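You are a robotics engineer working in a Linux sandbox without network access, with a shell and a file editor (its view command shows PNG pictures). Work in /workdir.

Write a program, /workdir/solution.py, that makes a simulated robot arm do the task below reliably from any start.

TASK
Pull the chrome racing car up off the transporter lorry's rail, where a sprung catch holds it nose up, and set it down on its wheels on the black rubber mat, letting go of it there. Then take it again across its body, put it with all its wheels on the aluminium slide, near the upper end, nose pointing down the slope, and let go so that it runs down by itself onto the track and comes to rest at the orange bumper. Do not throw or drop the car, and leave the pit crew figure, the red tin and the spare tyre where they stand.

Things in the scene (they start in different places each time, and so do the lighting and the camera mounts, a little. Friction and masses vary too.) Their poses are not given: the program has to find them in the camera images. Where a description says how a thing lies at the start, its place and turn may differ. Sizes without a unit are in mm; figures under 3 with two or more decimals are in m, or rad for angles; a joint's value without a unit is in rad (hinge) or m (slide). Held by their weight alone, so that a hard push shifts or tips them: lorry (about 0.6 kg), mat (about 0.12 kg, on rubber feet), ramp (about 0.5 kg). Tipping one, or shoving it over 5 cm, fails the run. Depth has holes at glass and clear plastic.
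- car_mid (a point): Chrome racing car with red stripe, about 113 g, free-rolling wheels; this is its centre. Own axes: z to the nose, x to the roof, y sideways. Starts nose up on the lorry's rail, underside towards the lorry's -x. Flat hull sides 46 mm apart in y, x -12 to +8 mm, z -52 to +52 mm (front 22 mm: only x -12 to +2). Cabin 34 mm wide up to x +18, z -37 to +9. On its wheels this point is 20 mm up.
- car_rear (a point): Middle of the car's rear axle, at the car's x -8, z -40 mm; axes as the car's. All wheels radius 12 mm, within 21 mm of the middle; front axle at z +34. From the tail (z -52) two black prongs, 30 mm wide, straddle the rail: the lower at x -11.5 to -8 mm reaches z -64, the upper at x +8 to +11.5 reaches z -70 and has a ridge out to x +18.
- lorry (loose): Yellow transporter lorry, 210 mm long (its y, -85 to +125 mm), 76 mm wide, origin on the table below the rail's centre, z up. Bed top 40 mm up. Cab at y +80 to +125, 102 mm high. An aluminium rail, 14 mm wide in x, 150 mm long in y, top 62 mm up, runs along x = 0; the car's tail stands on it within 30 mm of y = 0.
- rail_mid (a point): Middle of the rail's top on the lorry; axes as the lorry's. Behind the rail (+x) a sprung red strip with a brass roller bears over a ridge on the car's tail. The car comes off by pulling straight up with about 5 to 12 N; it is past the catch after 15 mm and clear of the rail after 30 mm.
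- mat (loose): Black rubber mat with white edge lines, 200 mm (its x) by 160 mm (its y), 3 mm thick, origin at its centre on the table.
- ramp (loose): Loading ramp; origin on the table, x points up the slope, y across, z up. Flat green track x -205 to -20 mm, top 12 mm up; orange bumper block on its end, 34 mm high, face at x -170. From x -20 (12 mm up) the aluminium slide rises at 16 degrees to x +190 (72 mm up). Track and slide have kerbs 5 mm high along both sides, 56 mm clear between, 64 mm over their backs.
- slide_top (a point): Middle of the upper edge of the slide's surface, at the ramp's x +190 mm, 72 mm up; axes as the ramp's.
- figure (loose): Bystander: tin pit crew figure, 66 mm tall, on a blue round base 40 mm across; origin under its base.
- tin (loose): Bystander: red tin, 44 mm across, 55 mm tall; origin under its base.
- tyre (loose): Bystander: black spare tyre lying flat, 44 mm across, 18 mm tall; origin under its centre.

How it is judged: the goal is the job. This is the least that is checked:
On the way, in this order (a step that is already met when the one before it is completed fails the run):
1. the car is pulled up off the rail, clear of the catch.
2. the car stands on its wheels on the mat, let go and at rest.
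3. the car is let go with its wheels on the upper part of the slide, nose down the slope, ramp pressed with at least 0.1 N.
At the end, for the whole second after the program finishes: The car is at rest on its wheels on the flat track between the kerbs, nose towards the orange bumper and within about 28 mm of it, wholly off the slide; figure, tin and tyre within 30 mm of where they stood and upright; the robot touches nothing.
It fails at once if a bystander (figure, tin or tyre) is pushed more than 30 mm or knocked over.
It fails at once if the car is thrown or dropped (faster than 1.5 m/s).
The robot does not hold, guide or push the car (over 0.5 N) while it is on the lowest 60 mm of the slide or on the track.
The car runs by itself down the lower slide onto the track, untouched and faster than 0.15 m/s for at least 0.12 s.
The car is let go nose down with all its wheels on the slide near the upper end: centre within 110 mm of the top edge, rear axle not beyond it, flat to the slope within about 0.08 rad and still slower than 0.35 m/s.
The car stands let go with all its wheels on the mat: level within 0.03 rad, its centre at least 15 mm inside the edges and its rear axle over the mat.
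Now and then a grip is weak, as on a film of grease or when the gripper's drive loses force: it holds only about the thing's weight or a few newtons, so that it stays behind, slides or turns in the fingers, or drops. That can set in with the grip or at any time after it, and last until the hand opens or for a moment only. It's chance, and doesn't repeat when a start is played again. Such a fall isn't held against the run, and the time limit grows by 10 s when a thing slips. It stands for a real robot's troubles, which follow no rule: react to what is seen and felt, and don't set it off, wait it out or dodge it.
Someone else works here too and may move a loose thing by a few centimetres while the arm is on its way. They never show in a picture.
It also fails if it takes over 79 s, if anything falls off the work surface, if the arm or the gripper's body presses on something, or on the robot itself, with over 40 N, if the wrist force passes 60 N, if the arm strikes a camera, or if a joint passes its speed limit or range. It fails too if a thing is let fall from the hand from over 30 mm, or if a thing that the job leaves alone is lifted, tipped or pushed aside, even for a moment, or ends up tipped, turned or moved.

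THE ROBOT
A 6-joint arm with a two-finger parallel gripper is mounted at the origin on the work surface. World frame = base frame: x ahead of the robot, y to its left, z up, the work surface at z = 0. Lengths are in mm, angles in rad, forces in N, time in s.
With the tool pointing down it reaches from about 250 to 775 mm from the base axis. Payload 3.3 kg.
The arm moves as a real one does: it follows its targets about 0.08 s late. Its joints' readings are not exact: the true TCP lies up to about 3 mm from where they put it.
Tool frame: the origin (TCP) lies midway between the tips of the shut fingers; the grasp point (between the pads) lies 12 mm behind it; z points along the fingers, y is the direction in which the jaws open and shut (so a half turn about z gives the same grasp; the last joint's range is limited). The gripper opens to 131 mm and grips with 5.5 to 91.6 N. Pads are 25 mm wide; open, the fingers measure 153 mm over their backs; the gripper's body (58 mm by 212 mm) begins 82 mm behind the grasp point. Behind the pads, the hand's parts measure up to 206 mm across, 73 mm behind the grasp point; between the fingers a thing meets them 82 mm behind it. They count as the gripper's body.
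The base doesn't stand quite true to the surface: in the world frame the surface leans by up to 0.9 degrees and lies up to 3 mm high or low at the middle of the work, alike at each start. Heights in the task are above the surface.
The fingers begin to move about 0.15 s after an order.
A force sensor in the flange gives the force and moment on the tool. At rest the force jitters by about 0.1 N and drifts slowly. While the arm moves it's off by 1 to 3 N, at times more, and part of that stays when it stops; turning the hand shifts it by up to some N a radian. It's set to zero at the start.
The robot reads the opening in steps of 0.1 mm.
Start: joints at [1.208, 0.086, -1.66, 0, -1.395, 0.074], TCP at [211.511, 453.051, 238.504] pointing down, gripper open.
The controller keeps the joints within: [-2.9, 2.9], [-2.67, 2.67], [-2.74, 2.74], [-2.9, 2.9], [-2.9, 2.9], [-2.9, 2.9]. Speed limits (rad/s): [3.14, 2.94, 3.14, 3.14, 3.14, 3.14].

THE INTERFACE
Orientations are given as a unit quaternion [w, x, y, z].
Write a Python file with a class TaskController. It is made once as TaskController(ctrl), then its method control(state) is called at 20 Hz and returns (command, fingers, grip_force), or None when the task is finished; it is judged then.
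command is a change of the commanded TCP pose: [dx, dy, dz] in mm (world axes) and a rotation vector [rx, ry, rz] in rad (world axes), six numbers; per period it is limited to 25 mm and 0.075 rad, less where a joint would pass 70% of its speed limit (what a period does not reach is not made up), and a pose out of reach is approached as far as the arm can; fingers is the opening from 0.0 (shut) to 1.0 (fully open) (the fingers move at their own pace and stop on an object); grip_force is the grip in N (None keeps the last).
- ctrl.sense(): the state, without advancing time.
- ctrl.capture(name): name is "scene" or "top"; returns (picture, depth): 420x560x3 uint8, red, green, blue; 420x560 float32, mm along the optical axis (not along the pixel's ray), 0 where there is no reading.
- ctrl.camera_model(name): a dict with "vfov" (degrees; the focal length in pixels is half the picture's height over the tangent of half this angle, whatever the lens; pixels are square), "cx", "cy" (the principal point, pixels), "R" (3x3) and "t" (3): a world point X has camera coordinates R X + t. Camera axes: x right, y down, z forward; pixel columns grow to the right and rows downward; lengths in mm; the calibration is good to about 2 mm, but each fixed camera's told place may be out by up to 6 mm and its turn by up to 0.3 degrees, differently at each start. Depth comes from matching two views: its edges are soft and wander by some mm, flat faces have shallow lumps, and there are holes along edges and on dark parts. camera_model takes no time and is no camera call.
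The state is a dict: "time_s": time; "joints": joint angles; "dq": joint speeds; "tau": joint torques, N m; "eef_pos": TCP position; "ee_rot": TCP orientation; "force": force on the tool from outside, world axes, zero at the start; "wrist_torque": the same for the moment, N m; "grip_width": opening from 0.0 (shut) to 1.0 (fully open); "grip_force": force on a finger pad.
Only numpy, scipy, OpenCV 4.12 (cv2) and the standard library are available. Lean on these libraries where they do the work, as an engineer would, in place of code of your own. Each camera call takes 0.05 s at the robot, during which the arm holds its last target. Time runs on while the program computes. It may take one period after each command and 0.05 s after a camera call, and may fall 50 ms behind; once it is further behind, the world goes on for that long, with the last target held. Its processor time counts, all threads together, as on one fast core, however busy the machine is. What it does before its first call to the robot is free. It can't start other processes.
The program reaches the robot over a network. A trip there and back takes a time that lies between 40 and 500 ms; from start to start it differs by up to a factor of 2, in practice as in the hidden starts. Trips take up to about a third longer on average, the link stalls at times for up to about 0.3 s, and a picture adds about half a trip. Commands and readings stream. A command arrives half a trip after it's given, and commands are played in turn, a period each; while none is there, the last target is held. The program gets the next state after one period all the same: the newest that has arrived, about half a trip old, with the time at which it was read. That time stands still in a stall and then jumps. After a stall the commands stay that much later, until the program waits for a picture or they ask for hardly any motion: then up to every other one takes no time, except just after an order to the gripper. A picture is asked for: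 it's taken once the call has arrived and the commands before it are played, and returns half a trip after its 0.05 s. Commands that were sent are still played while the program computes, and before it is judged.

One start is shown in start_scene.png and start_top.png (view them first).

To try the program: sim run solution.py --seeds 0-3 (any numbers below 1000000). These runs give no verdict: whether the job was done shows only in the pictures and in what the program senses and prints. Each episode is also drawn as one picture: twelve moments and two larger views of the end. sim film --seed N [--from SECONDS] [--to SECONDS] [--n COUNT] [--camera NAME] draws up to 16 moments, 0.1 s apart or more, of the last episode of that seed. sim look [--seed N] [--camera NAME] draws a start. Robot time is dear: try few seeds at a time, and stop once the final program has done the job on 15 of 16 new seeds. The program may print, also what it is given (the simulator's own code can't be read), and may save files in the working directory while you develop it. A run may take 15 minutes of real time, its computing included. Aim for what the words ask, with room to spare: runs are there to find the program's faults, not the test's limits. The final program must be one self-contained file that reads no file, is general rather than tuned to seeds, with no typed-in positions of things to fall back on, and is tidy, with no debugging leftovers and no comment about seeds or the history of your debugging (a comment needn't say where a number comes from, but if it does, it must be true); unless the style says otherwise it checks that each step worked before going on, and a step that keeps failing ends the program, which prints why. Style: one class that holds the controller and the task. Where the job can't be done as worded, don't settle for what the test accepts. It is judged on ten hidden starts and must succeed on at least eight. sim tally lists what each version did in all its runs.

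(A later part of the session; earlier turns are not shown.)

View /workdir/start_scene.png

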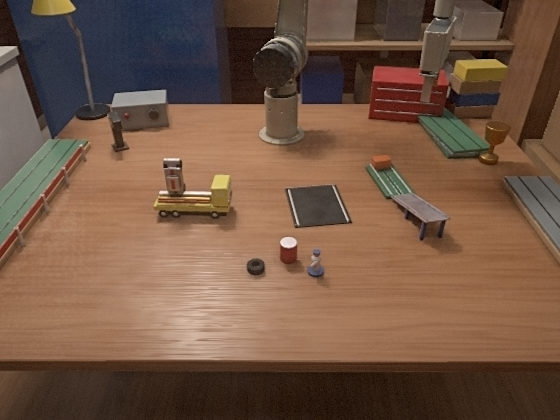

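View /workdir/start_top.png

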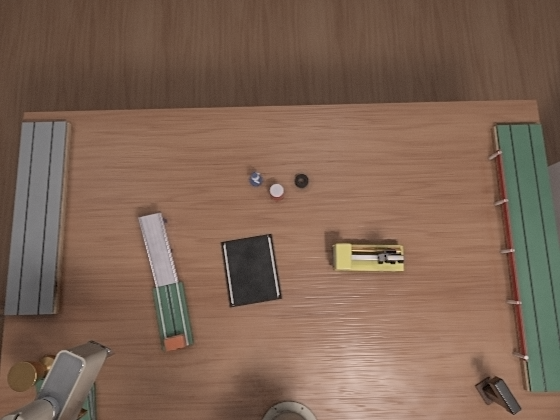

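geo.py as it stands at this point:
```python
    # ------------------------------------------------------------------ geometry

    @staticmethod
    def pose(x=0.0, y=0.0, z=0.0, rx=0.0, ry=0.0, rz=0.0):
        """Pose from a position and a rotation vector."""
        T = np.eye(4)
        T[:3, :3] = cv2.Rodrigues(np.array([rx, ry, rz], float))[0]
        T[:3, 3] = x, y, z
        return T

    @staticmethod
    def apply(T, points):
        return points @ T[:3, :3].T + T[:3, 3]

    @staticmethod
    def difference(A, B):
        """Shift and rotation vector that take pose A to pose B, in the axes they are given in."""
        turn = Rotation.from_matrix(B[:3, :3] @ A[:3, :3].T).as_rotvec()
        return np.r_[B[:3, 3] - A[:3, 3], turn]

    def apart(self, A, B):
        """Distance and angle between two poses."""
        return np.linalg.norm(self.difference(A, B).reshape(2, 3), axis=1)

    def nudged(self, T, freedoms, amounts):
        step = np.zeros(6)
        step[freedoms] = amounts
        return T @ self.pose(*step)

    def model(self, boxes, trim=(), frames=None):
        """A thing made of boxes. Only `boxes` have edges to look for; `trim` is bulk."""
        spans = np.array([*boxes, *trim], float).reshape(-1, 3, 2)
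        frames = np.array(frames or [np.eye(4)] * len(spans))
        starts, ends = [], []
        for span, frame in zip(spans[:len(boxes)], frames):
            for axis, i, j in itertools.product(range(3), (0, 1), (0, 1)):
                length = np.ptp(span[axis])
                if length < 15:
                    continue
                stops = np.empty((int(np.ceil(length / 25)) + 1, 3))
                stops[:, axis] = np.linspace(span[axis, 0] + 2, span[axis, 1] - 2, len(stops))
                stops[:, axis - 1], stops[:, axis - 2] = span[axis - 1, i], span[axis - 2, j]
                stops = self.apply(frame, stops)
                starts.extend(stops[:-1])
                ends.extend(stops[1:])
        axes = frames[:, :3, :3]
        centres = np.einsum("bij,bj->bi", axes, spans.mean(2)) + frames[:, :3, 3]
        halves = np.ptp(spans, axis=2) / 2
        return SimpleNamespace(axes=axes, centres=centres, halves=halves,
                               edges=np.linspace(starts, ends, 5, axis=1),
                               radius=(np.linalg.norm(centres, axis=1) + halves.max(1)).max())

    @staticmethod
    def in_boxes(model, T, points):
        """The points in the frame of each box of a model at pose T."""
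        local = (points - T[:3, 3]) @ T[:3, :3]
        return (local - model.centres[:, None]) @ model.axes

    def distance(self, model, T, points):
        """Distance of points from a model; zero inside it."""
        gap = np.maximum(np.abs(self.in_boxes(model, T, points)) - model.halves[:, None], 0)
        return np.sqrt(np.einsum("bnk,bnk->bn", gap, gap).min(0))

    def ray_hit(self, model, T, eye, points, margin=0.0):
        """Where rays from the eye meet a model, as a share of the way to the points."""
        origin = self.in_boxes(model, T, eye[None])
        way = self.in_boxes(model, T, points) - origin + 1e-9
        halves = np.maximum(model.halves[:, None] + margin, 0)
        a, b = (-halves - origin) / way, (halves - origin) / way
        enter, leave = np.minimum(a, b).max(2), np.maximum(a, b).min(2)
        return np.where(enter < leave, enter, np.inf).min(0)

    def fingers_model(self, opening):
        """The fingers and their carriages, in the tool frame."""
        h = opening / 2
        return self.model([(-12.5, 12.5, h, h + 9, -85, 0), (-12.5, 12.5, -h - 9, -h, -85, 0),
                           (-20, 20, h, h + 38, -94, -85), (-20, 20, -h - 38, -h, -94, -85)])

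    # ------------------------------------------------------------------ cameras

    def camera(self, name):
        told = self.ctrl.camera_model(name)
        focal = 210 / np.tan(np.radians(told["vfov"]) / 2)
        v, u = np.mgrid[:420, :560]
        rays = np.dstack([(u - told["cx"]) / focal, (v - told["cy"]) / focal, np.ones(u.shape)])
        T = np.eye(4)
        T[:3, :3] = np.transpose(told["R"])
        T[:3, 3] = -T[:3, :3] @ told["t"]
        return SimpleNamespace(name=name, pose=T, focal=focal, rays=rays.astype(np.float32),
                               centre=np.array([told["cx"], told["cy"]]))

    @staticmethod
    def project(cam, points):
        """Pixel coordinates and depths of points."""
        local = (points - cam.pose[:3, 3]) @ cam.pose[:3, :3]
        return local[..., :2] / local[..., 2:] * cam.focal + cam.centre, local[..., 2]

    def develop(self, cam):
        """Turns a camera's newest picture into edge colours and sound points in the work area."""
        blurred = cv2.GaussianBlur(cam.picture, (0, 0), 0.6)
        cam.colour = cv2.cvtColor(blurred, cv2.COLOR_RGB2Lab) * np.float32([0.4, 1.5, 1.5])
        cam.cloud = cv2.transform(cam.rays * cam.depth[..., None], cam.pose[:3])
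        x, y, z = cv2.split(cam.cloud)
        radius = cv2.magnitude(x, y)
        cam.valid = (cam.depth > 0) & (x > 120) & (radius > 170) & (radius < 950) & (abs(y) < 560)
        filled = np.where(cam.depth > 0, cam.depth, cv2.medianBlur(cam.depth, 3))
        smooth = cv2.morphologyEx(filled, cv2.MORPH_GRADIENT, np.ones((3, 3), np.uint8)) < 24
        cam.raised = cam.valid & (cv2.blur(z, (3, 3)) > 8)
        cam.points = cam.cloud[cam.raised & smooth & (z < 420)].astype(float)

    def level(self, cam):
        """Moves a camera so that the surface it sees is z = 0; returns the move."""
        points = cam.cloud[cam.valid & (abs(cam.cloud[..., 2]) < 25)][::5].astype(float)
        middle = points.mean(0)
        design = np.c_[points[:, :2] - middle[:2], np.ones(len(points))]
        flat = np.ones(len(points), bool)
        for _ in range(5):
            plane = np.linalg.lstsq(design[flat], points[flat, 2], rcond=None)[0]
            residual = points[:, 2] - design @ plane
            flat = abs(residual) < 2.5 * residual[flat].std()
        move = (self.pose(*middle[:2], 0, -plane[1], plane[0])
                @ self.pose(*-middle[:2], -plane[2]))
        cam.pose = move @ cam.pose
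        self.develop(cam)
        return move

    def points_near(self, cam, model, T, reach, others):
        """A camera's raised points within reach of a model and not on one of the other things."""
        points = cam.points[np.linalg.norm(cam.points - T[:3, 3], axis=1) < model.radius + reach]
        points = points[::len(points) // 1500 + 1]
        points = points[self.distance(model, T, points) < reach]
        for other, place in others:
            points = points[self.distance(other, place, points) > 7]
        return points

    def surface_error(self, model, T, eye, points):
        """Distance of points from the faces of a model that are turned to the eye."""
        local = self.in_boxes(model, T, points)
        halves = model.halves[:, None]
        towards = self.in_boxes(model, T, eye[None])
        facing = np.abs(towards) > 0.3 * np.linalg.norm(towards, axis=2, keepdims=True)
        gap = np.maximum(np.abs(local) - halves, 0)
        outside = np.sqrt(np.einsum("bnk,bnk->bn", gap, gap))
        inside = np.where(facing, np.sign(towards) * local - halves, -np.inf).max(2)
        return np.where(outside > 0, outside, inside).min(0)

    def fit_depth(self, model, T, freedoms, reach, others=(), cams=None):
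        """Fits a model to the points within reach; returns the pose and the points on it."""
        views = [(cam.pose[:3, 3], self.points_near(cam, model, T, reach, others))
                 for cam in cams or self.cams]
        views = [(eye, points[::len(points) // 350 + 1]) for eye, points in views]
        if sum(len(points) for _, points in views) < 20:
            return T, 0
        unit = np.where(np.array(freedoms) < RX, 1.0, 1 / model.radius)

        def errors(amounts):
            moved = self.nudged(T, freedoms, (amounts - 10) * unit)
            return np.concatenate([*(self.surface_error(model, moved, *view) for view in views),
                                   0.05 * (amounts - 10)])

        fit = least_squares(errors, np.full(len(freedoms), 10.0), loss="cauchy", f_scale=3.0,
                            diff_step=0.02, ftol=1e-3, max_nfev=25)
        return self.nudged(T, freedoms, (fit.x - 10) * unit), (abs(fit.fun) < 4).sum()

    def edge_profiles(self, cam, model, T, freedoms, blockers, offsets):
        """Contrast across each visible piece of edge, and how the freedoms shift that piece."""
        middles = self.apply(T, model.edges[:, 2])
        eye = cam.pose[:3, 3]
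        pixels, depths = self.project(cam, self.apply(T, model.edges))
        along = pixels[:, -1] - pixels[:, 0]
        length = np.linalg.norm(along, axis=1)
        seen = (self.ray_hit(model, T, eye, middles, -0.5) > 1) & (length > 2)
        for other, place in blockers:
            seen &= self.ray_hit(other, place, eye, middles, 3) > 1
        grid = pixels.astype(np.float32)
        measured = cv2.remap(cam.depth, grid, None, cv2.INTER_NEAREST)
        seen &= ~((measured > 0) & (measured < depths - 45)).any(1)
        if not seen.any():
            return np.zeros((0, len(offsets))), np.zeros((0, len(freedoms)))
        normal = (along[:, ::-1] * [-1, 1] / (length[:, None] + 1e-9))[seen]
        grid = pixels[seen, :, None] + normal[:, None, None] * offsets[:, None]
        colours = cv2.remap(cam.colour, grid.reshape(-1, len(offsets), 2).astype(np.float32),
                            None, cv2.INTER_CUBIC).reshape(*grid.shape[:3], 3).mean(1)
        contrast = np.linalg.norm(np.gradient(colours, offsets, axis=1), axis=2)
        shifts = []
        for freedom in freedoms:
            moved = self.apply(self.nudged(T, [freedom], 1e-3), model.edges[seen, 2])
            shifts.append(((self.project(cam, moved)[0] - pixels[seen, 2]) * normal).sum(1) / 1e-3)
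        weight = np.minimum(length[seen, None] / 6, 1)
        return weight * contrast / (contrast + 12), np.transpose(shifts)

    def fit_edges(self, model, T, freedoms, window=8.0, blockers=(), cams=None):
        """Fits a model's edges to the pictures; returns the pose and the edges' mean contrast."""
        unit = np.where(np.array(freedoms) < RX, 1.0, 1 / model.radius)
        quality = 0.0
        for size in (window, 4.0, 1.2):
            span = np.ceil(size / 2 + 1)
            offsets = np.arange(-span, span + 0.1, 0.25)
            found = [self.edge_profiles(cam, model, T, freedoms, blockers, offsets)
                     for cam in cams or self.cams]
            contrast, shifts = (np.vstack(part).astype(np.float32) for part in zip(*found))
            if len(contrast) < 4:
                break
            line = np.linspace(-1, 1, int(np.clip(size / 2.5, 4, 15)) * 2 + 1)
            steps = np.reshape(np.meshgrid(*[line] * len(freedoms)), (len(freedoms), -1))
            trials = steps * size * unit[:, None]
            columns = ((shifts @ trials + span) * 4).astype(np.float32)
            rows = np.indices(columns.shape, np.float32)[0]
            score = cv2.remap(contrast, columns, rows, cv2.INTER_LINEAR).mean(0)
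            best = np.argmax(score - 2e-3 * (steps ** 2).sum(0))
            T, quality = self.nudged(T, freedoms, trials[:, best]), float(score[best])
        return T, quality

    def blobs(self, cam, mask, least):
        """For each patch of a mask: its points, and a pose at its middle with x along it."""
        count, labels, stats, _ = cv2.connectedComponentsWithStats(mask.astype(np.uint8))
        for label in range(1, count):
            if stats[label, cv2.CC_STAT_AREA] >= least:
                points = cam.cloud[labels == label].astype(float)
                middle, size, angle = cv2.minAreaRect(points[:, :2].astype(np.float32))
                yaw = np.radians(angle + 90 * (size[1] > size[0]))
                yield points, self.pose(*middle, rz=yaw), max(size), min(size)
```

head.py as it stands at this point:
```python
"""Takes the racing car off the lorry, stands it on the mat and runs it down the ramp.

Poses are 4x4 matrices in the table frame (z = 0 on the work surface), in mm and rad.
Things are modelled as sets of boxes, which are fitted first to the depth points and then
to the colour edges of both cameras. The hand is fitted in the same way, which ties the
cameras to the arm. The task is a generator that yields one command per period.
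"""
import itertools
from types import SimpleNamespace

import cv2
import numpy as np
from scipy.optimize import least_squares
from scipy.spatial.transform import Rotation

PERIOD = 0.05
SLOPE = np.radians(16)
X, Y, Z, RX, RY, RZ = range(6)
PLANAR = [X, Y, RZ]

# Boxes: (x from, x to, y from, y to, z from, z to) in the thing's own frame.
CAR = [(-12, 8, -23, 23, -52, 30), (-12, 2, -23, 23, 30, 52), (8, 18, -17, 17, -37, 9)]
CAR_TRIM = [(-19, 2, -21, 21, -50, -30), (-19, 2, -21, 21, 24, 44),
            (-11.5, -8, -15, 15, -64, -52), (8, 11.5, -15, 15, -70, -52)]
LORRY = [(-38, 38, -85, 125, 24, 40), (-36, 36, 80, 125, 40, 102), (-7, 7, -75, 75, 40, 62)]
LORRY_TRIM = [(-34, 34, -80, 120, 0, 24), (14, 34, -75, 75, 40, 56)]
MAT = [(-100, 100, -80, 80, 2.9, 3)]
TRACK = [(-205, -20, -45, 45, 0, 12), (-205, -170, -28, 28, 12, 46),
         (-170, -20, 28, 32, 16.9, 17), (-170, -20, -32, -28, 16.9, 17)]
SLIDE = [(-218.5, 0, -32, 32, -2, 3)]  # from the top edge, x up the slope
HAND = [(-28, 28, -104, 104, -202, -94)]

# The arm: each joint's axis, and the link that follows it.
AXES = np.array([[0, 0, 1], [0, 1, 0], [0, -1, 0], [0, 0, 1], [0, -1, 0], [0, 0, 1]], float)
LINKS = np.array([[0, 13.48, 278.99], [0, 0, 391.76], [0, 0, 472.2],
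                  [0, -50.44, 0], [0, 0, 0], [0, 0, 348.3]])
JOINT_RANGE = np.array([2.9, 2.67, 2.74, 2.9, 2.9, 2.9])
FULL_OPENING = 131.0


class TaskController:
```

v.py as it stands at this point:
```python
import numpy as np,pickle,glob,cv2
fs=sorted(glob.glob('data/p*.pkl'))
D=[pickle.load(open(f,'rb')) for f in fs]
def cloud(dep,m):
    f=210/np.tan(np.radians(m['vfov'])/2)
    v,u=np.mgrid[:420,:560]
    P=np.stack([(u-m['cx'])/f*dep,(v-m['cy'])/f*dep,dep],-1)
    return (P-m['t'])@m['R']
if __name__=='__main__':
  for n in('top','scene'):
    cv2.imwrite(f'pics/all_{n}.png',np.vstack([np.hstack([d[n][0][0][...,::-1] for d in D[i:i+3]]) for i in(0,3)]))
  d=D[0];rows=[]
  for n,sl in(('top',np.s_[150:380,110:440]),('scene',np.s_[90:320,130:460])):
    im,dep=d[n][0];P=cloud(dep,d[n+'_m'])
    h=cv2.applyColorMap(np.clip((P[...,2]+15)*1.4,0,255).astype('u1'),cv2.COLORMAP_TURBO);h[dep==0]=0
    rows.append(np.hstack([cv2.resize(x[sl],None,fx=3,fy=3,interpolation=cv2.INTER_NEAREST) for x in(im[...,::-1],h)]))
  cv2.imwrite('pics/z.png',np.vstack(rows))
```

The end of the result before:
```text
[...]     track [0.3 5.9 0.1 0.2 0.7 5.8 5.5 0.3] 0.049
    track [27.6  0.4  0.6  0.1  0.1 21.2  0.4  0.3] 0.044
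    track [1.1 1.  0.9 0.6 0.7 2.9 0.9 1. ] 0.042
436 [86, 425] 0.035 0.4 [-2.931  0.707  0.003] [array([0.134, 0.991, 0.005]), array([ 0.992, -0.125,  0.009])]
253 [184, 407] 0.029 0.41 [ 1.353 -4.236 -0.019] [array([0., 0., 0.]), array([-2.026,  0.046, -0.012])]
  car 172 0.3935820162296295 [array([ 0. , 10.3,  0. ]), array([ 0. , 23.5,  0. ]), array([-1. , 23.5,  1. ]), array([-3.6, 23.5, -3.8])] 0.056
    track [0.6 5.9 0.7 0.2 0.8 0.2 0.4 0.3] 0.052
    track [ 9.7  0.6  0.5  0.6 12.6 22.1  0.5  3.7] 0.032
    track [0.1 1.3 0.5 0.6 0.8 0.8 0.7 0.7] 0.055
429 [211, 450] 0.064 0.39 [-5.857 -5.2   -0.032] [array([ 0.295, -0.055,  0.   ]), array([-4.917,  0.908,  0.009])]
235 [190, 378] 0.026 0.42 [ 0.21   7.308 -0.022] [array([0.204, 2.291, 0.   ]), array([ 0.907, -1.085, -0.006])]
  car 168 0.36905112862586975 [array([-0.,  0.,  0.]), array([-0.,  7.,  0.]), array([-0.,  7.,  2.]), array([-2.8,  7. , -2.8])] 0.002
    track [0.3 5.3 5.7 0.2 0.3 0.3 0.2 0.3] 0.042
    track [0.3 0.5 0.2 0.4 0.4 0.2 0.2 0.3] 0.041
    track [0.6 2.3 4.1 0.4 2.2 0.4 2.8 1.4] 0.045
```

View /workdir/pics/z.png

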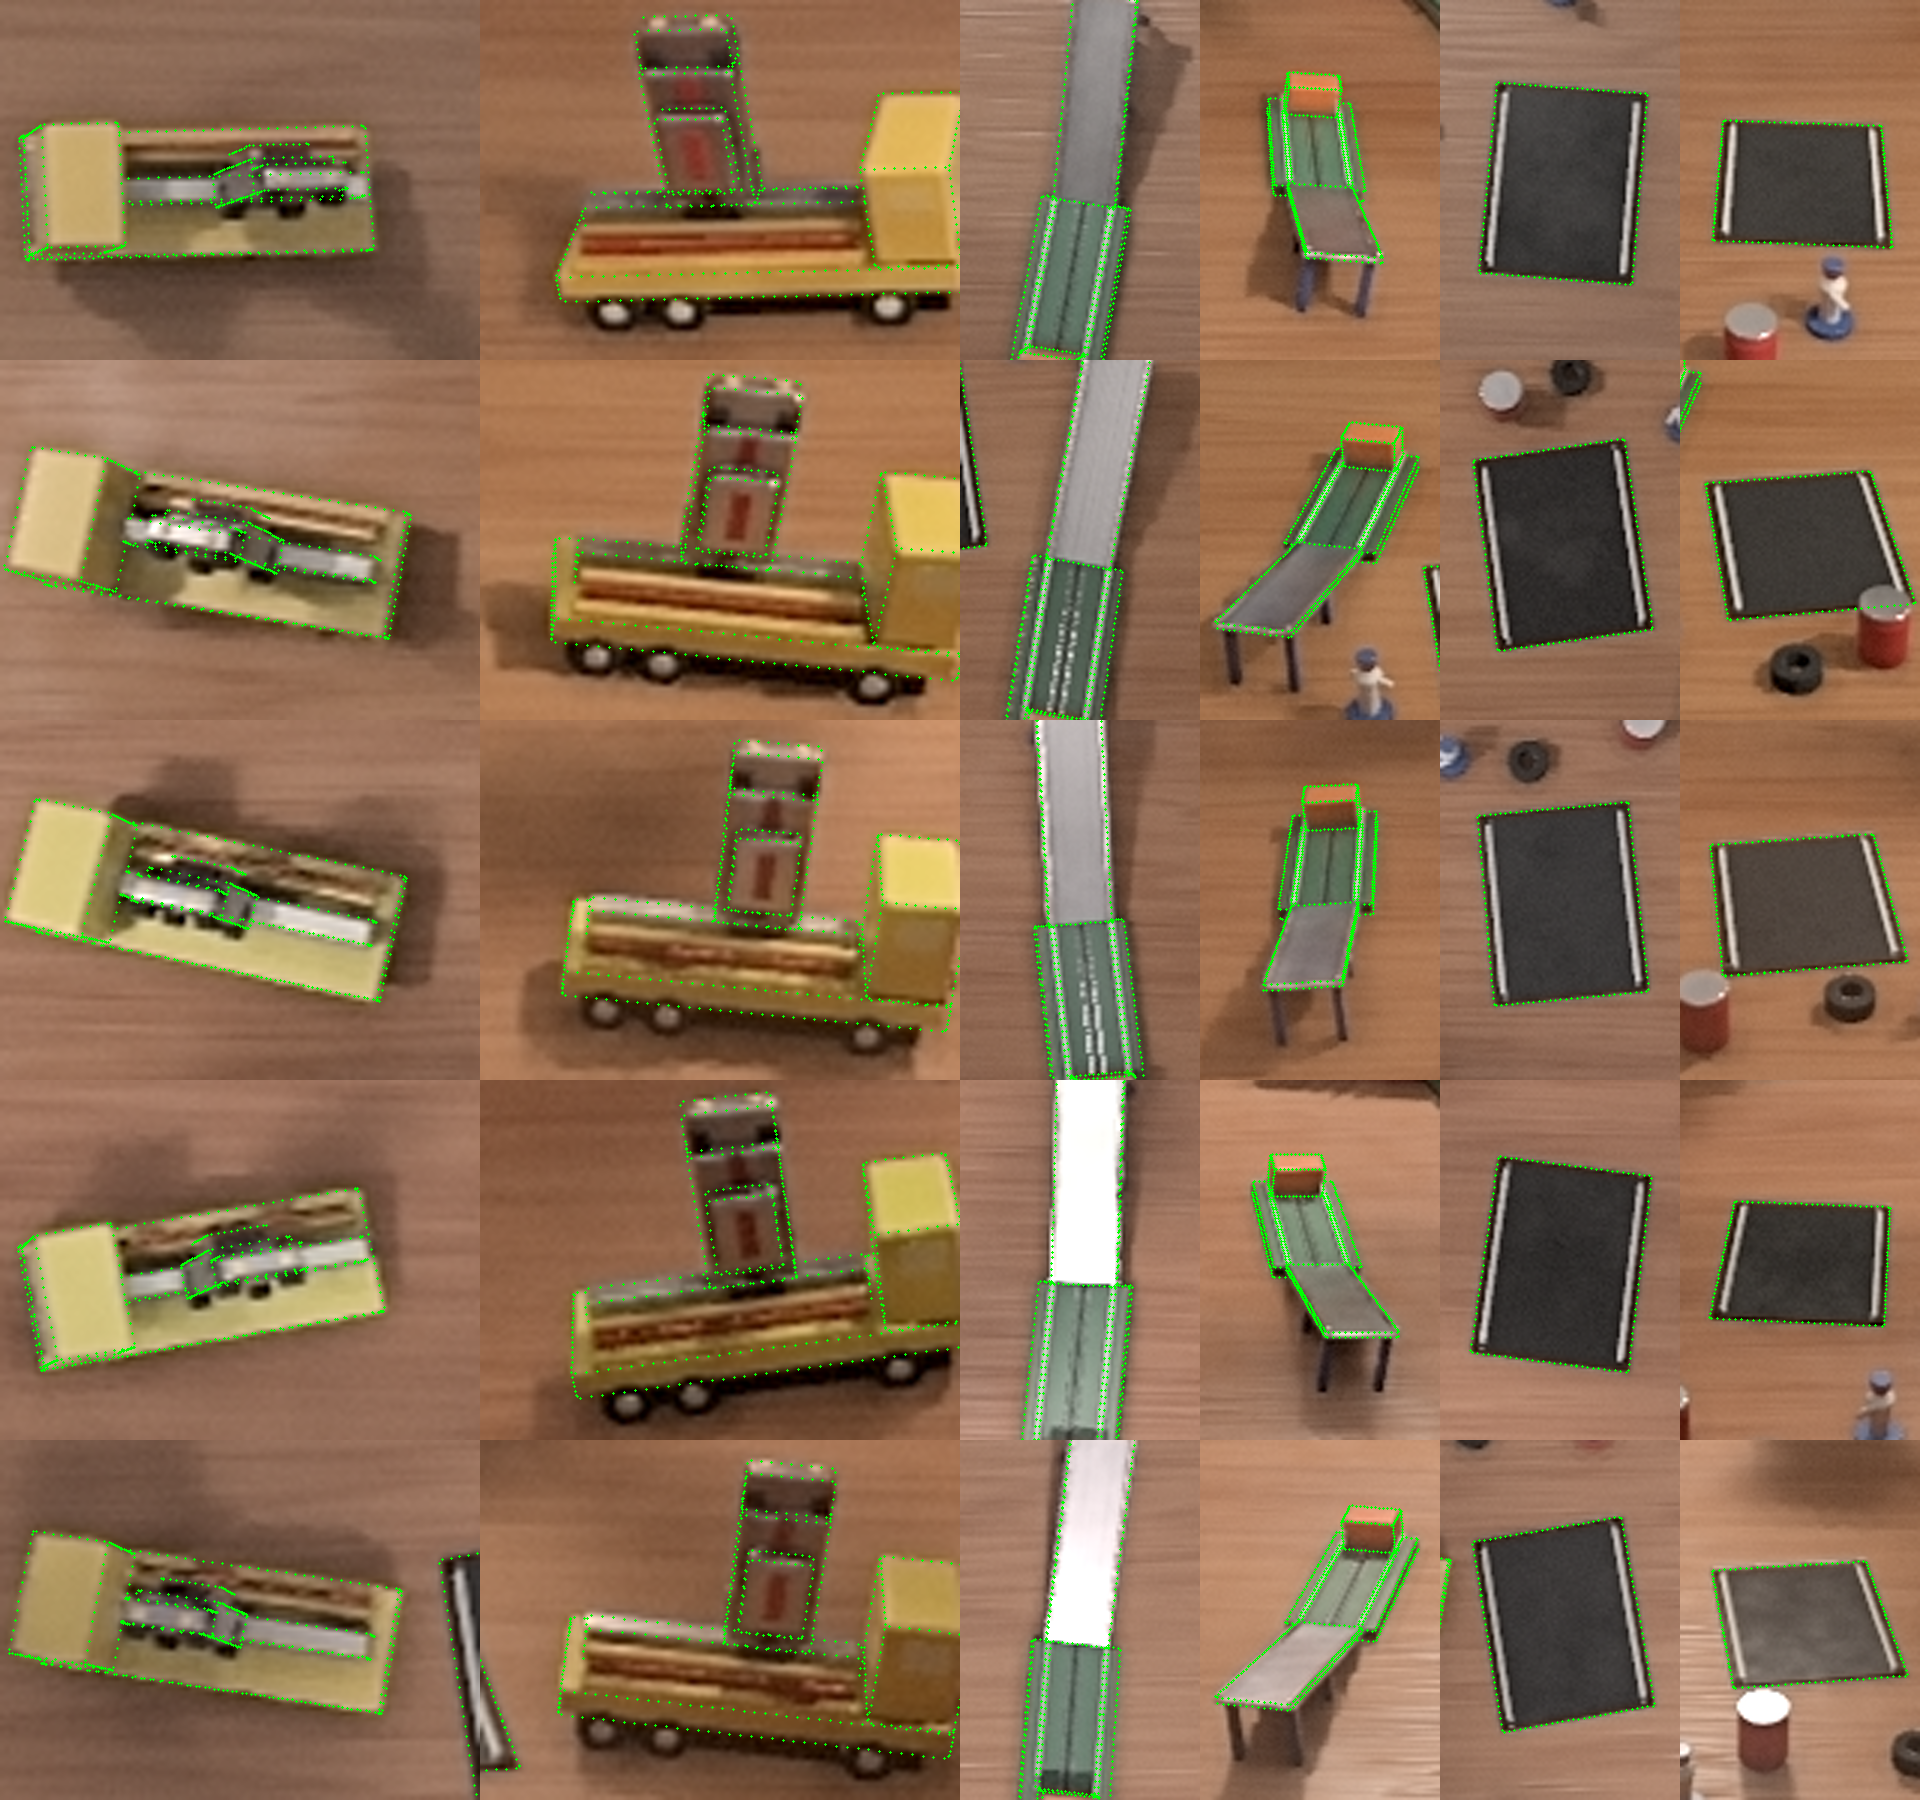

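```bash
cd /workdir; python3 - <<'E'
s=open('geo.py').read()
s=s.replace("for size in (window, 4.0, 1.2):","for size in [window, 12.0, 4.0, 1.2] if window > 15 else [window, 4.0, 1.2]:")
s+='''
    def agreement(self, model, T, blockers=()):
        """How many depth pixels bear out a model at a pose, less those that see through it."""
        score = 0.0
        for cam in self.cams:
            (u, v), depth = self.project(cam, T[:3, 3])
            half = model.radius * cam.focal / depth
            patch = np.s_[max(int(v - half), 0):max(int(v + half), 0),
                          max(int(u - half), 0):max(int(u + half), 0)]
            known = cam.depth[patch] > 0
            points, depths = cam.cloud[patch][known].astype(float), cam.depth[patch][known]
            share = self.ray_hit(model, T, cam.pose[:3, 3], points)
            covered = np.isfinite(share)
            for other, place in blockers:
                covered[covered] = self.ray_hit(other, place, cam.pose[:3, 3], points[covered],
                                                2) > share[covered]
            beyond = (1 - share[covered]) * depths[covered]
            score += np.maximum(1 - abs(beyond) / 10, np.where(beyond > 0, -0.5, 0)).sum()
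        return score
'''
open('geo.py','w').write(s)
s=open('head.py').read()
s=s.replace("HAND = [(-28, 28, -104, 104, -202, -94)]","HAND = [(-28, 28, -104, 104, -202, -94)]\nHAND_LID = [(-29, 29, -105, 105, -202, -201.9)]")
s=s.replace("FULL_OPENING = 131.0\n","""JOINT_SPEED = 1.7  # safely under the 70 % of the limits at which commands are cut short
FULL_OPENING = 131.0

CAR_WIDTH = 46.0
OPENING = 70.0  # clears the car's sides, yet stays off the lorry's cab
GRIP = 45.0
SOFT_GRIP = 8.0  # lets the car settle on to all its wheels between the pads
ATTEMPTS = 4
""")
open('head.py','w').write(s)
E
cat > init.py <<'E'
    def __init__(self, ctrl):
        self.ctrl = ctrl
        self.car = self.model(CAR, CAR_TRIM)
        self.lorry = self.model(LORRY, LORRY_TRIM)
        self.mat = self.model(MAT)
        self.slide_top = self.pose(190, 0, 72, ry=-SLOPE)
        self.ramp = self.model(TRACK + SLIDE, frames=[np.eye(4)] * len(TRACK) + [self.slide_top])
        self.hand = self.model(HAND)
        self.arm_end = self.model([(-31, 31, -108, 108, -205, -85), (-45, 45, -45, 45, -400, -205)])
        cv2.cvtColor(np.zeros((1, 1, 3), np.uint8), cv2.COLOR_RGB2Lab)  # builds OpenCV's tables
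        self.top, self.scene = self.cams = [self.camera("top"), self.camera("scene")]

        self.state = ctrl.sense()
        self.joints = np.array(self.state["joints"])
        self.command = self.forward(self.joints)[0]  # commanded TCP pose, in the arm's frame
        self.table = np.eye(4)  # the table frame, in the arm's frame
        self.opening, self.grip = FULL_OPENING, GRIP
        self.lorry_at = self.mat_at = self.ramp_at = self.car_at = self.obstacles = None
        self.held = None  # the car's pose in the tool frame while it is in the hand
        self.steps = self.task()

    def control(self, state):
        self.state = state
        step = next(self.steps, None)
        return None if step is None else (step, self.opening / FULL_OPENING, self.grip)

E
cat > mot.py <<'E'

    # ------------------------------------------------------------------ finding things

    def capture(self):
        for cam in self.cams:
            cam.picture, cam.depth = self.ctrl.capture(cam.name)
            self.develop(cam)

    def look(self):
        """Lets the arm come to rest, then takes a picture with each camera."""
        yield from self.wait(0.25)
        self.capture()
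        yield from self.wait(0.1)

    def robot_parts(self):
        """The hand, the fingers and a held car, as things that hide others."""
        tool = self.tool()
        parts = [(self.arm_end, tool), (self.fingers_model(self.width()), tool)]
        return parts if self.held is None else parts + [(self.car, tool @ self.held)]

    def find_mat(self):
        """Finds the mat as a dark patch, and brings the two cameras to agree on its place."""
        light = self.top.colour[..., 0]
        dark = self.top.valid & ~self.top.raised & (light < 0.6 * np.median(light[self.top.valid]))
        dark &= self.top.colour[..., 1] < 1.5 * 134
        dark = cv2.morphologyEx(dark.astype(np.uint8), cv2.MORPH_CLOSE, np.ones((3, 3), np.uint8))
        fits = [self.fit_edges(self.mat, T @ self.pose(rz=turn), PLANAR, 25, cams=[self.top])
                for T, _ in self.blobs(self.top, dark, 800) for turn in (0, np.pi / 2)]
        self.mat_at = self.best(fits, "the mat")
        seen = self.best([self.fit_edges(self.mat, self.mat_at, PLANAR, 24, cams=[self.scene])],
                         "the mat in the scene picture")
        self.scene.pose = self.pose(*self.difference(seen, self.mat_at)[:2]) @ self.scene.pose
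        self.develop(self.scene)

    def find_standing(self, model, name, lengths, in_blob):
        """Finds the lorry or the ramp among the patches that stand up from the table."""
        fits = []
        for T, length in self.blobs(self.top, self.top.raised & (self.top.cloud[..., 2] < 185), 400):
            if lengths[0] < length < lengths[1]:
                ways = [self.fit_depth(model, T @ self.pose(rz=turn) @ in_blob, PLANAR, 30)
                        for turn in (0, np.pi)]
                fits.append(self.fit_edges(model, max(ways, key=lambda w: w[1])[0], PLANAR, 25))
        return self.best(fits, name)

    @staticmethod
    def best(fits, name, least=0.22):
        T, quality = max(fits, key=lambda fit: fit[1], default=(None, 0))
        if quality < least:
            raise RuntimeError(f"cannot make out {name}")
        return T

    def track(self, model, T, name):
        """Finds a thing again, which someone may have moved by some centimetres."""
        parts = self.robot_parts()
        near = self.fit_edges(model, T, PLANAR, 4, parts)
        fits = [self.fit_edges(model, T, PLANAR, 50, parts)]
        if model is not self.mat:
            rough = self.fit_depth(model, T, PLANAR, 50, parts)[0]
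            fits.append(self.fit_edges(model, rough, PLANAR, 25, parts))
        return self.best([(near[0], near[1] + 0.02), *fits], name)

    def car_on_rail(self):
        """The car's pose if it stands on the lorry's rail, else None."""
        parts = self.robot_parts() + [(self.lorry, self.lorry_at)]
        T = self.fit_edges(self.car, self.lorry_at @ self.pose(z=114), [Y], 40, parts)[0]
        return T if self.agreement(self.car, T, parts) > 60 else None

    def on_wheels(self, x, y, yaw, floor=0.0):
        """Pose of the car standing with its tail towards `yaw`."""
        return self.pose(x, y, floor + 20, rz=yaw) @ self.pose(ry=-np.pi / 2)

    def track_car(self, T):
        """Finds the standing car again near a pose; None if it is not there."""
        parts, flat = self.robot_parts(), [Y, Z, RX]
        rough = self.fit_depth(self.car, T, flat, 45, parts + self.furniture())[0]
        fits = [self.fit_edges(self.car, start, flat, window, parts)[0]
                for start, window in ((T, 6), (rough, 14))]
        scores = [self.agreement(self.car, fit, parts) for fit in fits]
        return fits[int(scores[1] > 1.1 * scores[0])] if max(scores) > 60 else None

    def furniture(self):
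        return [(self.lorry, self.lorry_at), (self.ramp, self.ramp_at)]

    def note_obstacles(self):
        """Keeps a thinned cloud of all that stands on the table, apart from the car."""
        points = self.top.points[self.top.points[:, 2] < 125]
        points = points[np.unique(np.round(points / 8), axis=0, return_index=True)[1]]
        for model, place in self.robot_parts() + [(self.car, self.car_at)]:
            points = points[self.distance(model, place, points) > 12]
        self.obstacles = points

    def calibrate_hand(self):
        """Shifts the table frame so that the upright hand is where the cameras see it."""
        tool = self.tool()
        seen, support = self.fit_depth(self.hand, tool, [X, Z], 22)
        seen = self.fit_edges(self.hand, seen, [Y], 14, cams=[self.scene])[0]
        seen, support = self.fit_depth(self.hand, seen, [X, Z], 10)
        lid = self.fit_edges(self.model(HAND_LID), seen, [X, Y], 4, cams=[self.top])[0]
        shift = (seen[:3, 3] + lid[:3, 3]) / 2 - tool[:3, 3]
        if support < 200 or np.linalg.norm(shift) > 22:
            raise RuntimeError("cannot make out the hand")
        self.table = self.table @ self.pose(*-shift)

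    # ------------------------------------------------------------------ moving

    @staticmethod
    def forward(joints):
        """TCP pose in the arm's frame, and its Jacobian."""
        R, p, axes, origins = np.eye(3), np.zeros(3), [], []
        for axis, link, angle in zip(AXES, LINKS, joints):
            axes.append(R @ axis)
            origins.append(p)
            R = R @ cv2.Rodrigues(axis * angle)[0]
            p = p + R @ link
        T = np.eye(4)
        T[:3, :3], T[:3, 3] = R * [-1, -1, 1], p
        return T, np.vstack([np.cross(axes, p - origins).T, np.transpose(axes)])

    def along(self, A, way, share):
        T = self.pose(*way * share)
        T[:3, :3], T[:3, 3] = T[:3, :3] @ A[:3, :3], T[:3, 3] + A[:3, 3]
        return T

    def joint_path(self, joints, goal):
        """Joints along the straight way to a goal; None if it nears a limit or a singularity."""
        start = self.forward(joints)[0]
        way = self.difference(start, self.table @ goal)
        count = int(max(np.linalg.norm(way[:3]) / 45, np.linalg.norm(way[3:]) / 0.12)) + 2
        path = [joints]
        for share in np.linspace(0, 1, count + 1)[1:]:
            target = self.along(start, way, share)
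            for _ in range(6):
                T, jacobian = self.forward(joints)
                step = np.linalg.solve(jacobian, self.difference(T, target))
                joints = joints + np.clip(step, -0.5, 0.5)
                if abs(step).max() < 0.01:
                    break
            else:
                return None
            if (abs(joints) > JOINT_RANGE - 0.08).any() or joints[2] > -0.25 or joints[4] > -0.3:
                return None
            path.append(joints)
        return np.array(path)

    def reachable(self, *goals):
        """The joints after passing through some poses; None if the arm cannot."""
        joints = self.joints
        for goal in goals:
            path = self.joint_path(joints, goal)
            if path is None:
                return None
            joints = path[-1]
        return joints

    def tool(self):
        """The measured TCP pose."""
        return np.linalg.inv(self.table) @ self.forward(self.state["joints"])[0]

    def target(self):
        """The commanded TCP pose."""
        return np.linalg.inv(self.table) @ self.command

    def raised(self, T, height):
        return self.pose(z=height) @ T

    def width(self):
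        return self.state["grip_width"] * FULL_OPENING

    def step_to(self, command):
        step = self.difference(self.command, command)
        self.command = command
        yield step
        if self.held is not None and self.width() < CAR_WIDTH - 8:
            self.held = None
            raise RuntimeError("the car slipped out of the fingers")

    def wait(self, seconds):
        for _ in range(round(seconds / PERIOD)):
            yield from self.step_to(self.command)

    def move(self, goal, speed=350.0, force_limit=22.0):
        """Goes straight to a pose, easing in and out; backs off if it meets something."""
        path = self.joint_path(self.joints, goal)
        if path is None:
            raise RuntimeError("a pose is out of the arm's reach")
        start, force = self.command, np.array(self.state["force"])
        way = self.difference(start, self.table @ goal)
        length, angle = np.linalg.norm(way.reshape(2, 3), axis=1)
        least = max(length / speed, angle / 1.3, 1e-3) / (len(path) - 1)
        times = np.r_[0, np.cumsum(np.maximum(abs(np.diff(path, axis=0)).max(1) / JOINT_SPEED,
                                              least))]
        cruise = np.ones(int(np.ceil(times[-1] / PERIOD)))
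        pace = np.convolve(cruise, np.hanning(12 if speed > 150 else 8)[1:-1])
        knots = np.linspace(0, 1, len(path))
        shares = np.interp(np.cumsum(pace) / pace.sum() * times[-1], times, knots)
        for share in shares:
            self.joints = np.array([np.interp(share, knots, column) for column in path.T])
            yield from self.step_to(self.along(start, way, share))
            if np.linalg.norm(self.state["force"] - force) > force_limit:
                back = self.along(self.tool(), -way, min(10 / max(length, 1), share))
                yield from self.move(back, force_limit=np.inf)
                raise RuntimeError("the hand met something on its way")

    def touch_down(self, goal, normal):
        """Lowers the held car until it stands; `goal` is the TCP pose at which it should."""
        yield from self.move(self.pose(*7 * normal) @ goal, 80, 9)
        yield from self.wait(0.3)
        readings = []
        for _ in range(4):
            yield from self.wait(PERIOD)
            readings.append(self.state["force"] @ normal)
        free, clock = np.mean(readings), None
        for gap in np.arange(6.5, -5.1, -0.5):
            while self.state["time_s"] == clock:  # the link has stalled
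                yield from self.wait(PERIOD)
            clock = self.state["time_s"]
            if self.state["force"] @ normal - free > 1.5:
                break
            yield from self.step_to(self.table @ self.pose(*gap * normal) @ goal)
        self.grip = SOFT_GRIP
        yield from self.wait(0.4)

    def set_fingers(self, opening):
        """Sets the fingers and waits until they have stopped."""
        self.opening = opening
        yield from self.wait(0.35)
        for _ in range(15):
            before, clock = self.width(), self.state["time_s"]
            yield from self.wait(0.1)
            if abs(self.width() - before) < 0.3 and self.state["time_s"] > clock:
                break

    def close_on_car(self):
        self.grip = 12.0
        yield from self.set_fingers(0.0)
        if abs(self.width() - CAR_WIDTH) > 4:
            raise RuntimeError(f"the fingers closed to {self.width():.0f} mm, not on the hull")
        self.grip = GRIP
        yield from self.wait(0.3)
        held = np.linalg.inv(self.tool()) @ self.car_at
        pitch = self.pose(ry=np.arctan2(held[0, 2], held[2, 2]))
        held[:3, :3] = (pitch @ self.pose(rz=np.pi * (held[1, 1] < 0)))[:3, :3]
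        held[1, 3] = 0  # the pads centre the car and square it to themselves
        self.held = held

    def let_go(self):
        self.car_at, self.held = self.tool() @ self.held, None
        yield from self.set_fingers(OPENING)
E
cat > task.py <<'E'

    # ------------------------------------------------------------------ the task

    def grasp(self, lean, height):
        """TCP pose in the car's frame: across the hull, leaning from the nose towards the roof."""
        return self.pose(height, 0, -3, ry=lean) @ self.pose(rx=np.pi) @ self.pose(z=12)

    def clearance(self, tool):
        return min(self.distance(model, tool, self.obstacles).min()
                   for model in (self.arm_end, self.fingers_model(OPENING)))

    def survey(self):
        """Levels the cameras, finds the things, and shows the hand to the cameras."""
        self.capture()
        moves = [self.difference(np.eye(4), self.level(cam)) for cam in self.cams]
        self.table = np.linalg.inv(self.pose(*np.mean(moves, axis=0)))
        self.find_mat()
        self.ramp_at = self.find_standing(self.ramp, "the ramp", (360, 520), self.pose(7.5))
        self.lorry_at = self.find_standing(self.lorry, "the lorry", (190, 350),
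                                           self.pose(-20, rz=-np.pi / 2))
        self.car_at = self.car_on_rail()
        if self.car_at is None:
            raise RuntimeError("cannot make out the car on the rail")
        self.note_obstacles()
        self.opening = OPENING
        yield from self.move(self.pose(*self.mat_at[:2, 3], 200, rx=np.pi))
        yield from self.look()
        self.calibrate_hand()

    def rail_grasp(self):
        """The most leaning grasp of the upright car that the arm can reach."""
        for lean in np.radians([35, 30, 25, 20, 15]):
            goal = self.car_at @ self.grasp(lean, 3.5)
            if self.reachable(self.raised(goal, 95), goal) is not None:
                return goal
        raise RuntimeError("the car on the rail is out of reach")

    def pull_off_rail(self):
        for _ in range(ATTEMPTS):
            yield from self.move(self.raised(self.rail_grasp(), 85))
            yield from self.look()
            before = self.car_at
            self.lorry_at = self.track(self.lorry, self.lorry_at, "the lorry")
            self.car_at = self.car_on_rail()
            if self.car_at is None:
                raise RuntimeError("the car is not on the rail")
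            if self.apart(before, self.car_at)[0] < 6:
                break
        goal = self.rail_grasp()
        yield from self.move(self.raised(goal, 78))
        yield from self.move(goal, 100, 9)
        yield from self.close_on_car()
        yield from self.move(self.raised(goal, 32), 45)
        yield from self.move(self.raised(goal, 88), 150)
        yield from self.look()

    def plan_mat(self):
        """The TCP pose that stands the car on the mat with the most room around the hand."""
        x, y = self.mat_at[:2, 3]
        options = []
        for turn, dx, dy in itertools.product((0.6, -0.6, 0.8, -0.8, 1.0, -1.0, 1.3, -1.3),
                                              (0, 20, -20), (0, 15, -15)):
            car = self.on_wheels(x + dx, y + dy, np.arctan2(y, x) + turn, 3)
            goal = car @ np.linalg.inv(self.held)
            room = min(self.clearance(goal), self.clearance(car @ self.grasp(np.pi / 2, 4)), 40)
            options.append((room - 8 * abs(turn) - 0.2 * np.hypot(dx, dy), room, goal))
        for _, room, goal in sorted(options, key=lambda option: -option[0]):
            if room > 10 and self.reachable(self.above(goal), goal) is not None:
                return goal
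        raise RuntimeError("no room to stand the car on the mat")

    def above(self, goal):
        """The goal pose at the height the hand has now."""
        return self.raised(goal, max(self.target()[2, 3] - goal[2, 3] - 30, 30))

    def stand_on_mat(self):
        if self.held is None:
            yield from self.pull_off_rail()
        self.mat_at = self.track(self.mat, self.mat_at, "the mat")
        goal = self.plan_mat()
        yield from self.move(self.above(goal))
        yield from self.move(self.raised(goal, 30))
        yield from self.look()
        yield from self.touch_down(goal, np.array([0, 0, 1.0]))
        yield from self.let_go()
        yield from self.move(self.raised(self.target(), 35) @ self.pose(z=-45), 150)
        yield from self.look()
        self.car_at = self.track_car(self.car_at)
        if self.car_at is None:
            raise RuntimeError("the car is not standing on the mat")

    def run_down_slide(self):
        goal = self.car_at @ self.grasp(np.pi / 2, 4)
        yield from self.move(self.raised(goal, 55))
        yield from self.look()
        yield from self.move(goal, 80, 9)
        yield from self.close_on_car()
        yield from self.move(self.raised(goal, 115))
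        place = self.slide_top @ self.pose(-72, 0, 20, ry=-np.pi / 2) @ np.linalg.inv(self.held)
        yield from self.move(self.raised(self.ramp_at @ place, 45))
        yield from self.look()
        self.ramp_at = self.track(self.ramp, self.ramp_at, "the ramp")
        yield from self.touch_down(self.ramp_at @ place, (self.ramp_at @ self.slide_top)[:3, 2])
        yield from self.look()
        yield from self.let_go()
        yield from self.move(self.raised(self.target(), 120))
        yield from self.wait(1.0)
        yield from self.look()

    def task(self):
        try:
            yield from self.survey()
            yield from self.stand_on_mat()
            yield from self.run_down_slide()
        except RuntimeError as trouble:
            print(trouble)
E
cat > dbg.py <<'E'


import pickle, time, os, traceback
Base = TaskController
np.set_printoptions(precision=2, suppress=True, linewidth=150)
class TaskController(Base):
    def __init__(s, ctrl):
        s.log=[]; s.shots=[]; s.marks=[]
        Base.__init__(s, ctrl); s.told={n:ctrl.camera_model(n) for n in('top','scene')}
        s.tag='%d'%abs(s.told['top']['t'][1]*1000); print('tag',s.tag)
    def capture(s):
        Base.capture(s)
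        s.shots.append(dict(state=s.state,img=[(c.picture,c.depth,c.pose.copy()) for c in s.cams],**{k:getattr(s,k) for k in('table','command','joints','held','car_at','lorry_at','mat_at','ramp_at','obstacles')}))
    def control(s, st):
        try: r=Base.control(s,st)
        except Exception: traceback.print_exc(); r=None
        s.log.append((st,s.command,s.opening,s.grip))
        if r is None:
            os.makedirs('/workdir/runs',exist_ok=True)
            pickle.dump((s.told,s.log,s.shots,s.marks),open('/workdir/runs/%s.pkl'%s.tag,'wb'))
        return r
    def say(s,*a): s.marks.append((s.state['time_s'],a[0],len(s.log))); print('%.1f'%s.state['time_s'],*a)
    def calibrate_hand(s):
        a=s.table; Base.calibrate_hand(s); s.say('calib',s.difference(a,s.table)[:3],'table z at 500',s.apply(s.table,np.array([500.,0,0]))[2].round(1))
    def track(s,m,T,name):
        r=Base.track(s,m,T,name); d=s.difference(T,r)[[0,1,5]]
        if np.hypot(*d[:2])>2: s.say('track',name,d)
        return r
    def track_car(s,T):
        r=Base.track_car(s,T); s.say('car',None if r is None else ((np.linalg.inv(T)@r)[:3,3],s.difference(T,r)[5].round(3))); return r
    def close_on_car(s):
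        s.marks.append((s.state['time_s'],'close',len(s.log)));f=s.state['force']; yield from Base.close_on_car(s); s.say('closed %.1f'%s.width(),s.state['force']-f,'q',s.state['joints'])
    def touch_down(s,goal,n):
        s.marks.append((s.state['time_s'],'touch',len(s.log)));f=s.state['force']
        r=yield from Base.touch_down(s,goal,n); s.say('touched gap %.1f cmd %.1f'%((s.tool()-goal)[:3,3]@n,(s.target()-goal)[:3,3]@n),s.state['force']-f,'q',s.state['joints']); return r
E
cat > mk.sh <<'E'
cat head.py init.py geo.py mot.py task.py > solution.py; cat solution.py dbg.py > dev.py
E
python3 - <<'E'
s=open('geo.py').read()
s=s.replace("yield points, self.pose(*middle, rz=yaw), max(size), min(size)","yield self.pose(*middle, rz=yaw), max(size)").replace("its points, and a pose at its middle with x along it.","a pose at its middle with x along it, and its length.")
open('geo.py','w').write(s)
E
sh mk.sh
cat > off.py <<'E'
import pickle,glob,time,sys
exec(open('solution.py').read())
np.set_printoptions(precision=2, suppress=True, linewidth=150)
class C:
    def __init__(s,M,st,im=None): s.M=M;s.st=st;s.im=im
    def camera_model(s,n): return s.M[n]
    def sense(s): return s.st
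    def capture(s,n): return s.im[n]
def draw(s,cam,items,c,half=(60,45),k=5):
    u,v=s.project(cam,c)[0].astype(int);u0,v0=u-half[0],v-half[1]
    im=np.pad(cam.picture[...,::-1],((150,150),(150,150),(0,0)))[v0+150:v0+150+2*half[1],u0+150:u0+150+2*half[0]];im=cv2.resize(im,None,fx=k,fy=k,interpolation=cv2.INTER_CUBIC)
    for (m,T),col in zip(items,[(0,255,0),(255,255,0),(0,0,255),(255,0,255)]):
        P=s.apply(T,m.edges.reshape(-1,3));P=P[s.ray_hit(m,T,cam.pose[:3,3],P,-.5)>1]
        for p in (s.project(cam,P)[0]-[u0,v0]+.5)*k-.5: cv2.circle(im,tuple(np.round(p).astype(int).tolist()),1,col,-1)
    return im
def load(f):
    told,log,shots,marks=pickle.load(open(f,'rb'));s=TaskController(C(told,log[0][0]));s.log,s.shots,s.marks=log,shots,marks;return s
def at(s,i):
    for k,v in s.shots[i].items():
        if k!='img': setattr(s,k,v)
    for c,(a,b,T) in zip(s.cams,s.shots[i]['img']): c.picture,c.depth,c.pose=a,b,T;s.develop(c)
if __name__=='__main__':
  for f in sorted(glob.glob('data/p*.pkl')):
    d=pickle.load(open(f,'rb'));s=TaskController(C({n:d[n+'_m'] for n in('top','scene')},d['st'],{n:d[n][0] for n in('top','scene')}))
    t=time.process_time();next(s.survey());print(f,round(time.process_time()-t,2),s.lorry_at[:2,3],(np.linalg.inv(s.lorry_at)@s.car_at)[:3,3],s.agreement(s.car,s.car_at))
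    s.joints=s.reachable(s.pose(*s.mat_at[:2,3],200,rx=np.pi));g=s.rail_grasp();s.joints=s.reachable(s.raised(g,88));s.command=s.forward(s.joints)[0];print(' ',np.degrees(np.arccos(-g[2,2])).round(),s.joints)
    s.held=np.linalg.inv(g)@s.car_at;t=time.process_time();g=s.plan_mat();print(' ',round(time.process_time()-t,2),s.clearance(g),s.reachable(s.above(g),g))
E
export OMP_NUM_THREADS=1 OPENBLAS_NUM_THREADS=1; python3 off.py
```

```text
data/p0_864.pkl 0.44 [ 578.96 -349.92] [  0.  -7. 114.] 229.41476826658595
  30.0 [-0.39  1.18 -0.29 -0.25 -2.15 -0.53]
  0.28 22.99992687178422 [ 0.83  0.53 -2.21 -1.27 -1.12  2.7 ]
data/p1_863.pkl 0.45 [565.68 300.09] [ -0.     2.27 114.  ] 329.1074997084418
  35.0 [ 0.38  1.02 -0.52  0.36 -2.11  0.64]
  0.26 21.94952606588374 [-0.45  0.58 -1.84  1.19 -1.08 -2.29]
data/p2_866.pkl 0.4 [511.45 216.98] [  0.    18.67 114.  ] 207.12721152152744
  35.0 [ 0.31  0.76 -0.95  0.32 -1.97  0.55]
  0.26 26.02862838896579 [ 0.34  0.48 -2.19 -1.58 -0.86  2.55]
data/p3_867.pkl 0.37 [ 552.08 -244.17] [  0.   15.4 114. ] 231.92178921431278
  35.0 [-0.22  0.87 -0.85 -0.23 -1.99 -0.43]
  0.26 21.294675820689605 [-0.58  0.34 -2.27  1.32 -1.   -2.49]
data/p4_1471.pkl 0.37 [544.01 221.07] [  0.  24. 114.] 266.28619250242036
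  35.0 [ 0.32  0.88 -0.77  0.31 -2.03  0.55]
  0.26 19.15071530325211 [ 0.48  0.27 -2.55 -1.86 -0.82  2.77]
data/p5_1474.pkl 0.44 [ 456.92 -352.89] [  0.     6.33 114.  ] 258.48629501737605
  35.0 [-0.46  0.81 -0.95 -0.23 -1.96 -0.4 ]
  0.25 26.215261086913547 [-0.43  0.4  -2.15  1.58 -0.8  -2.39]
```

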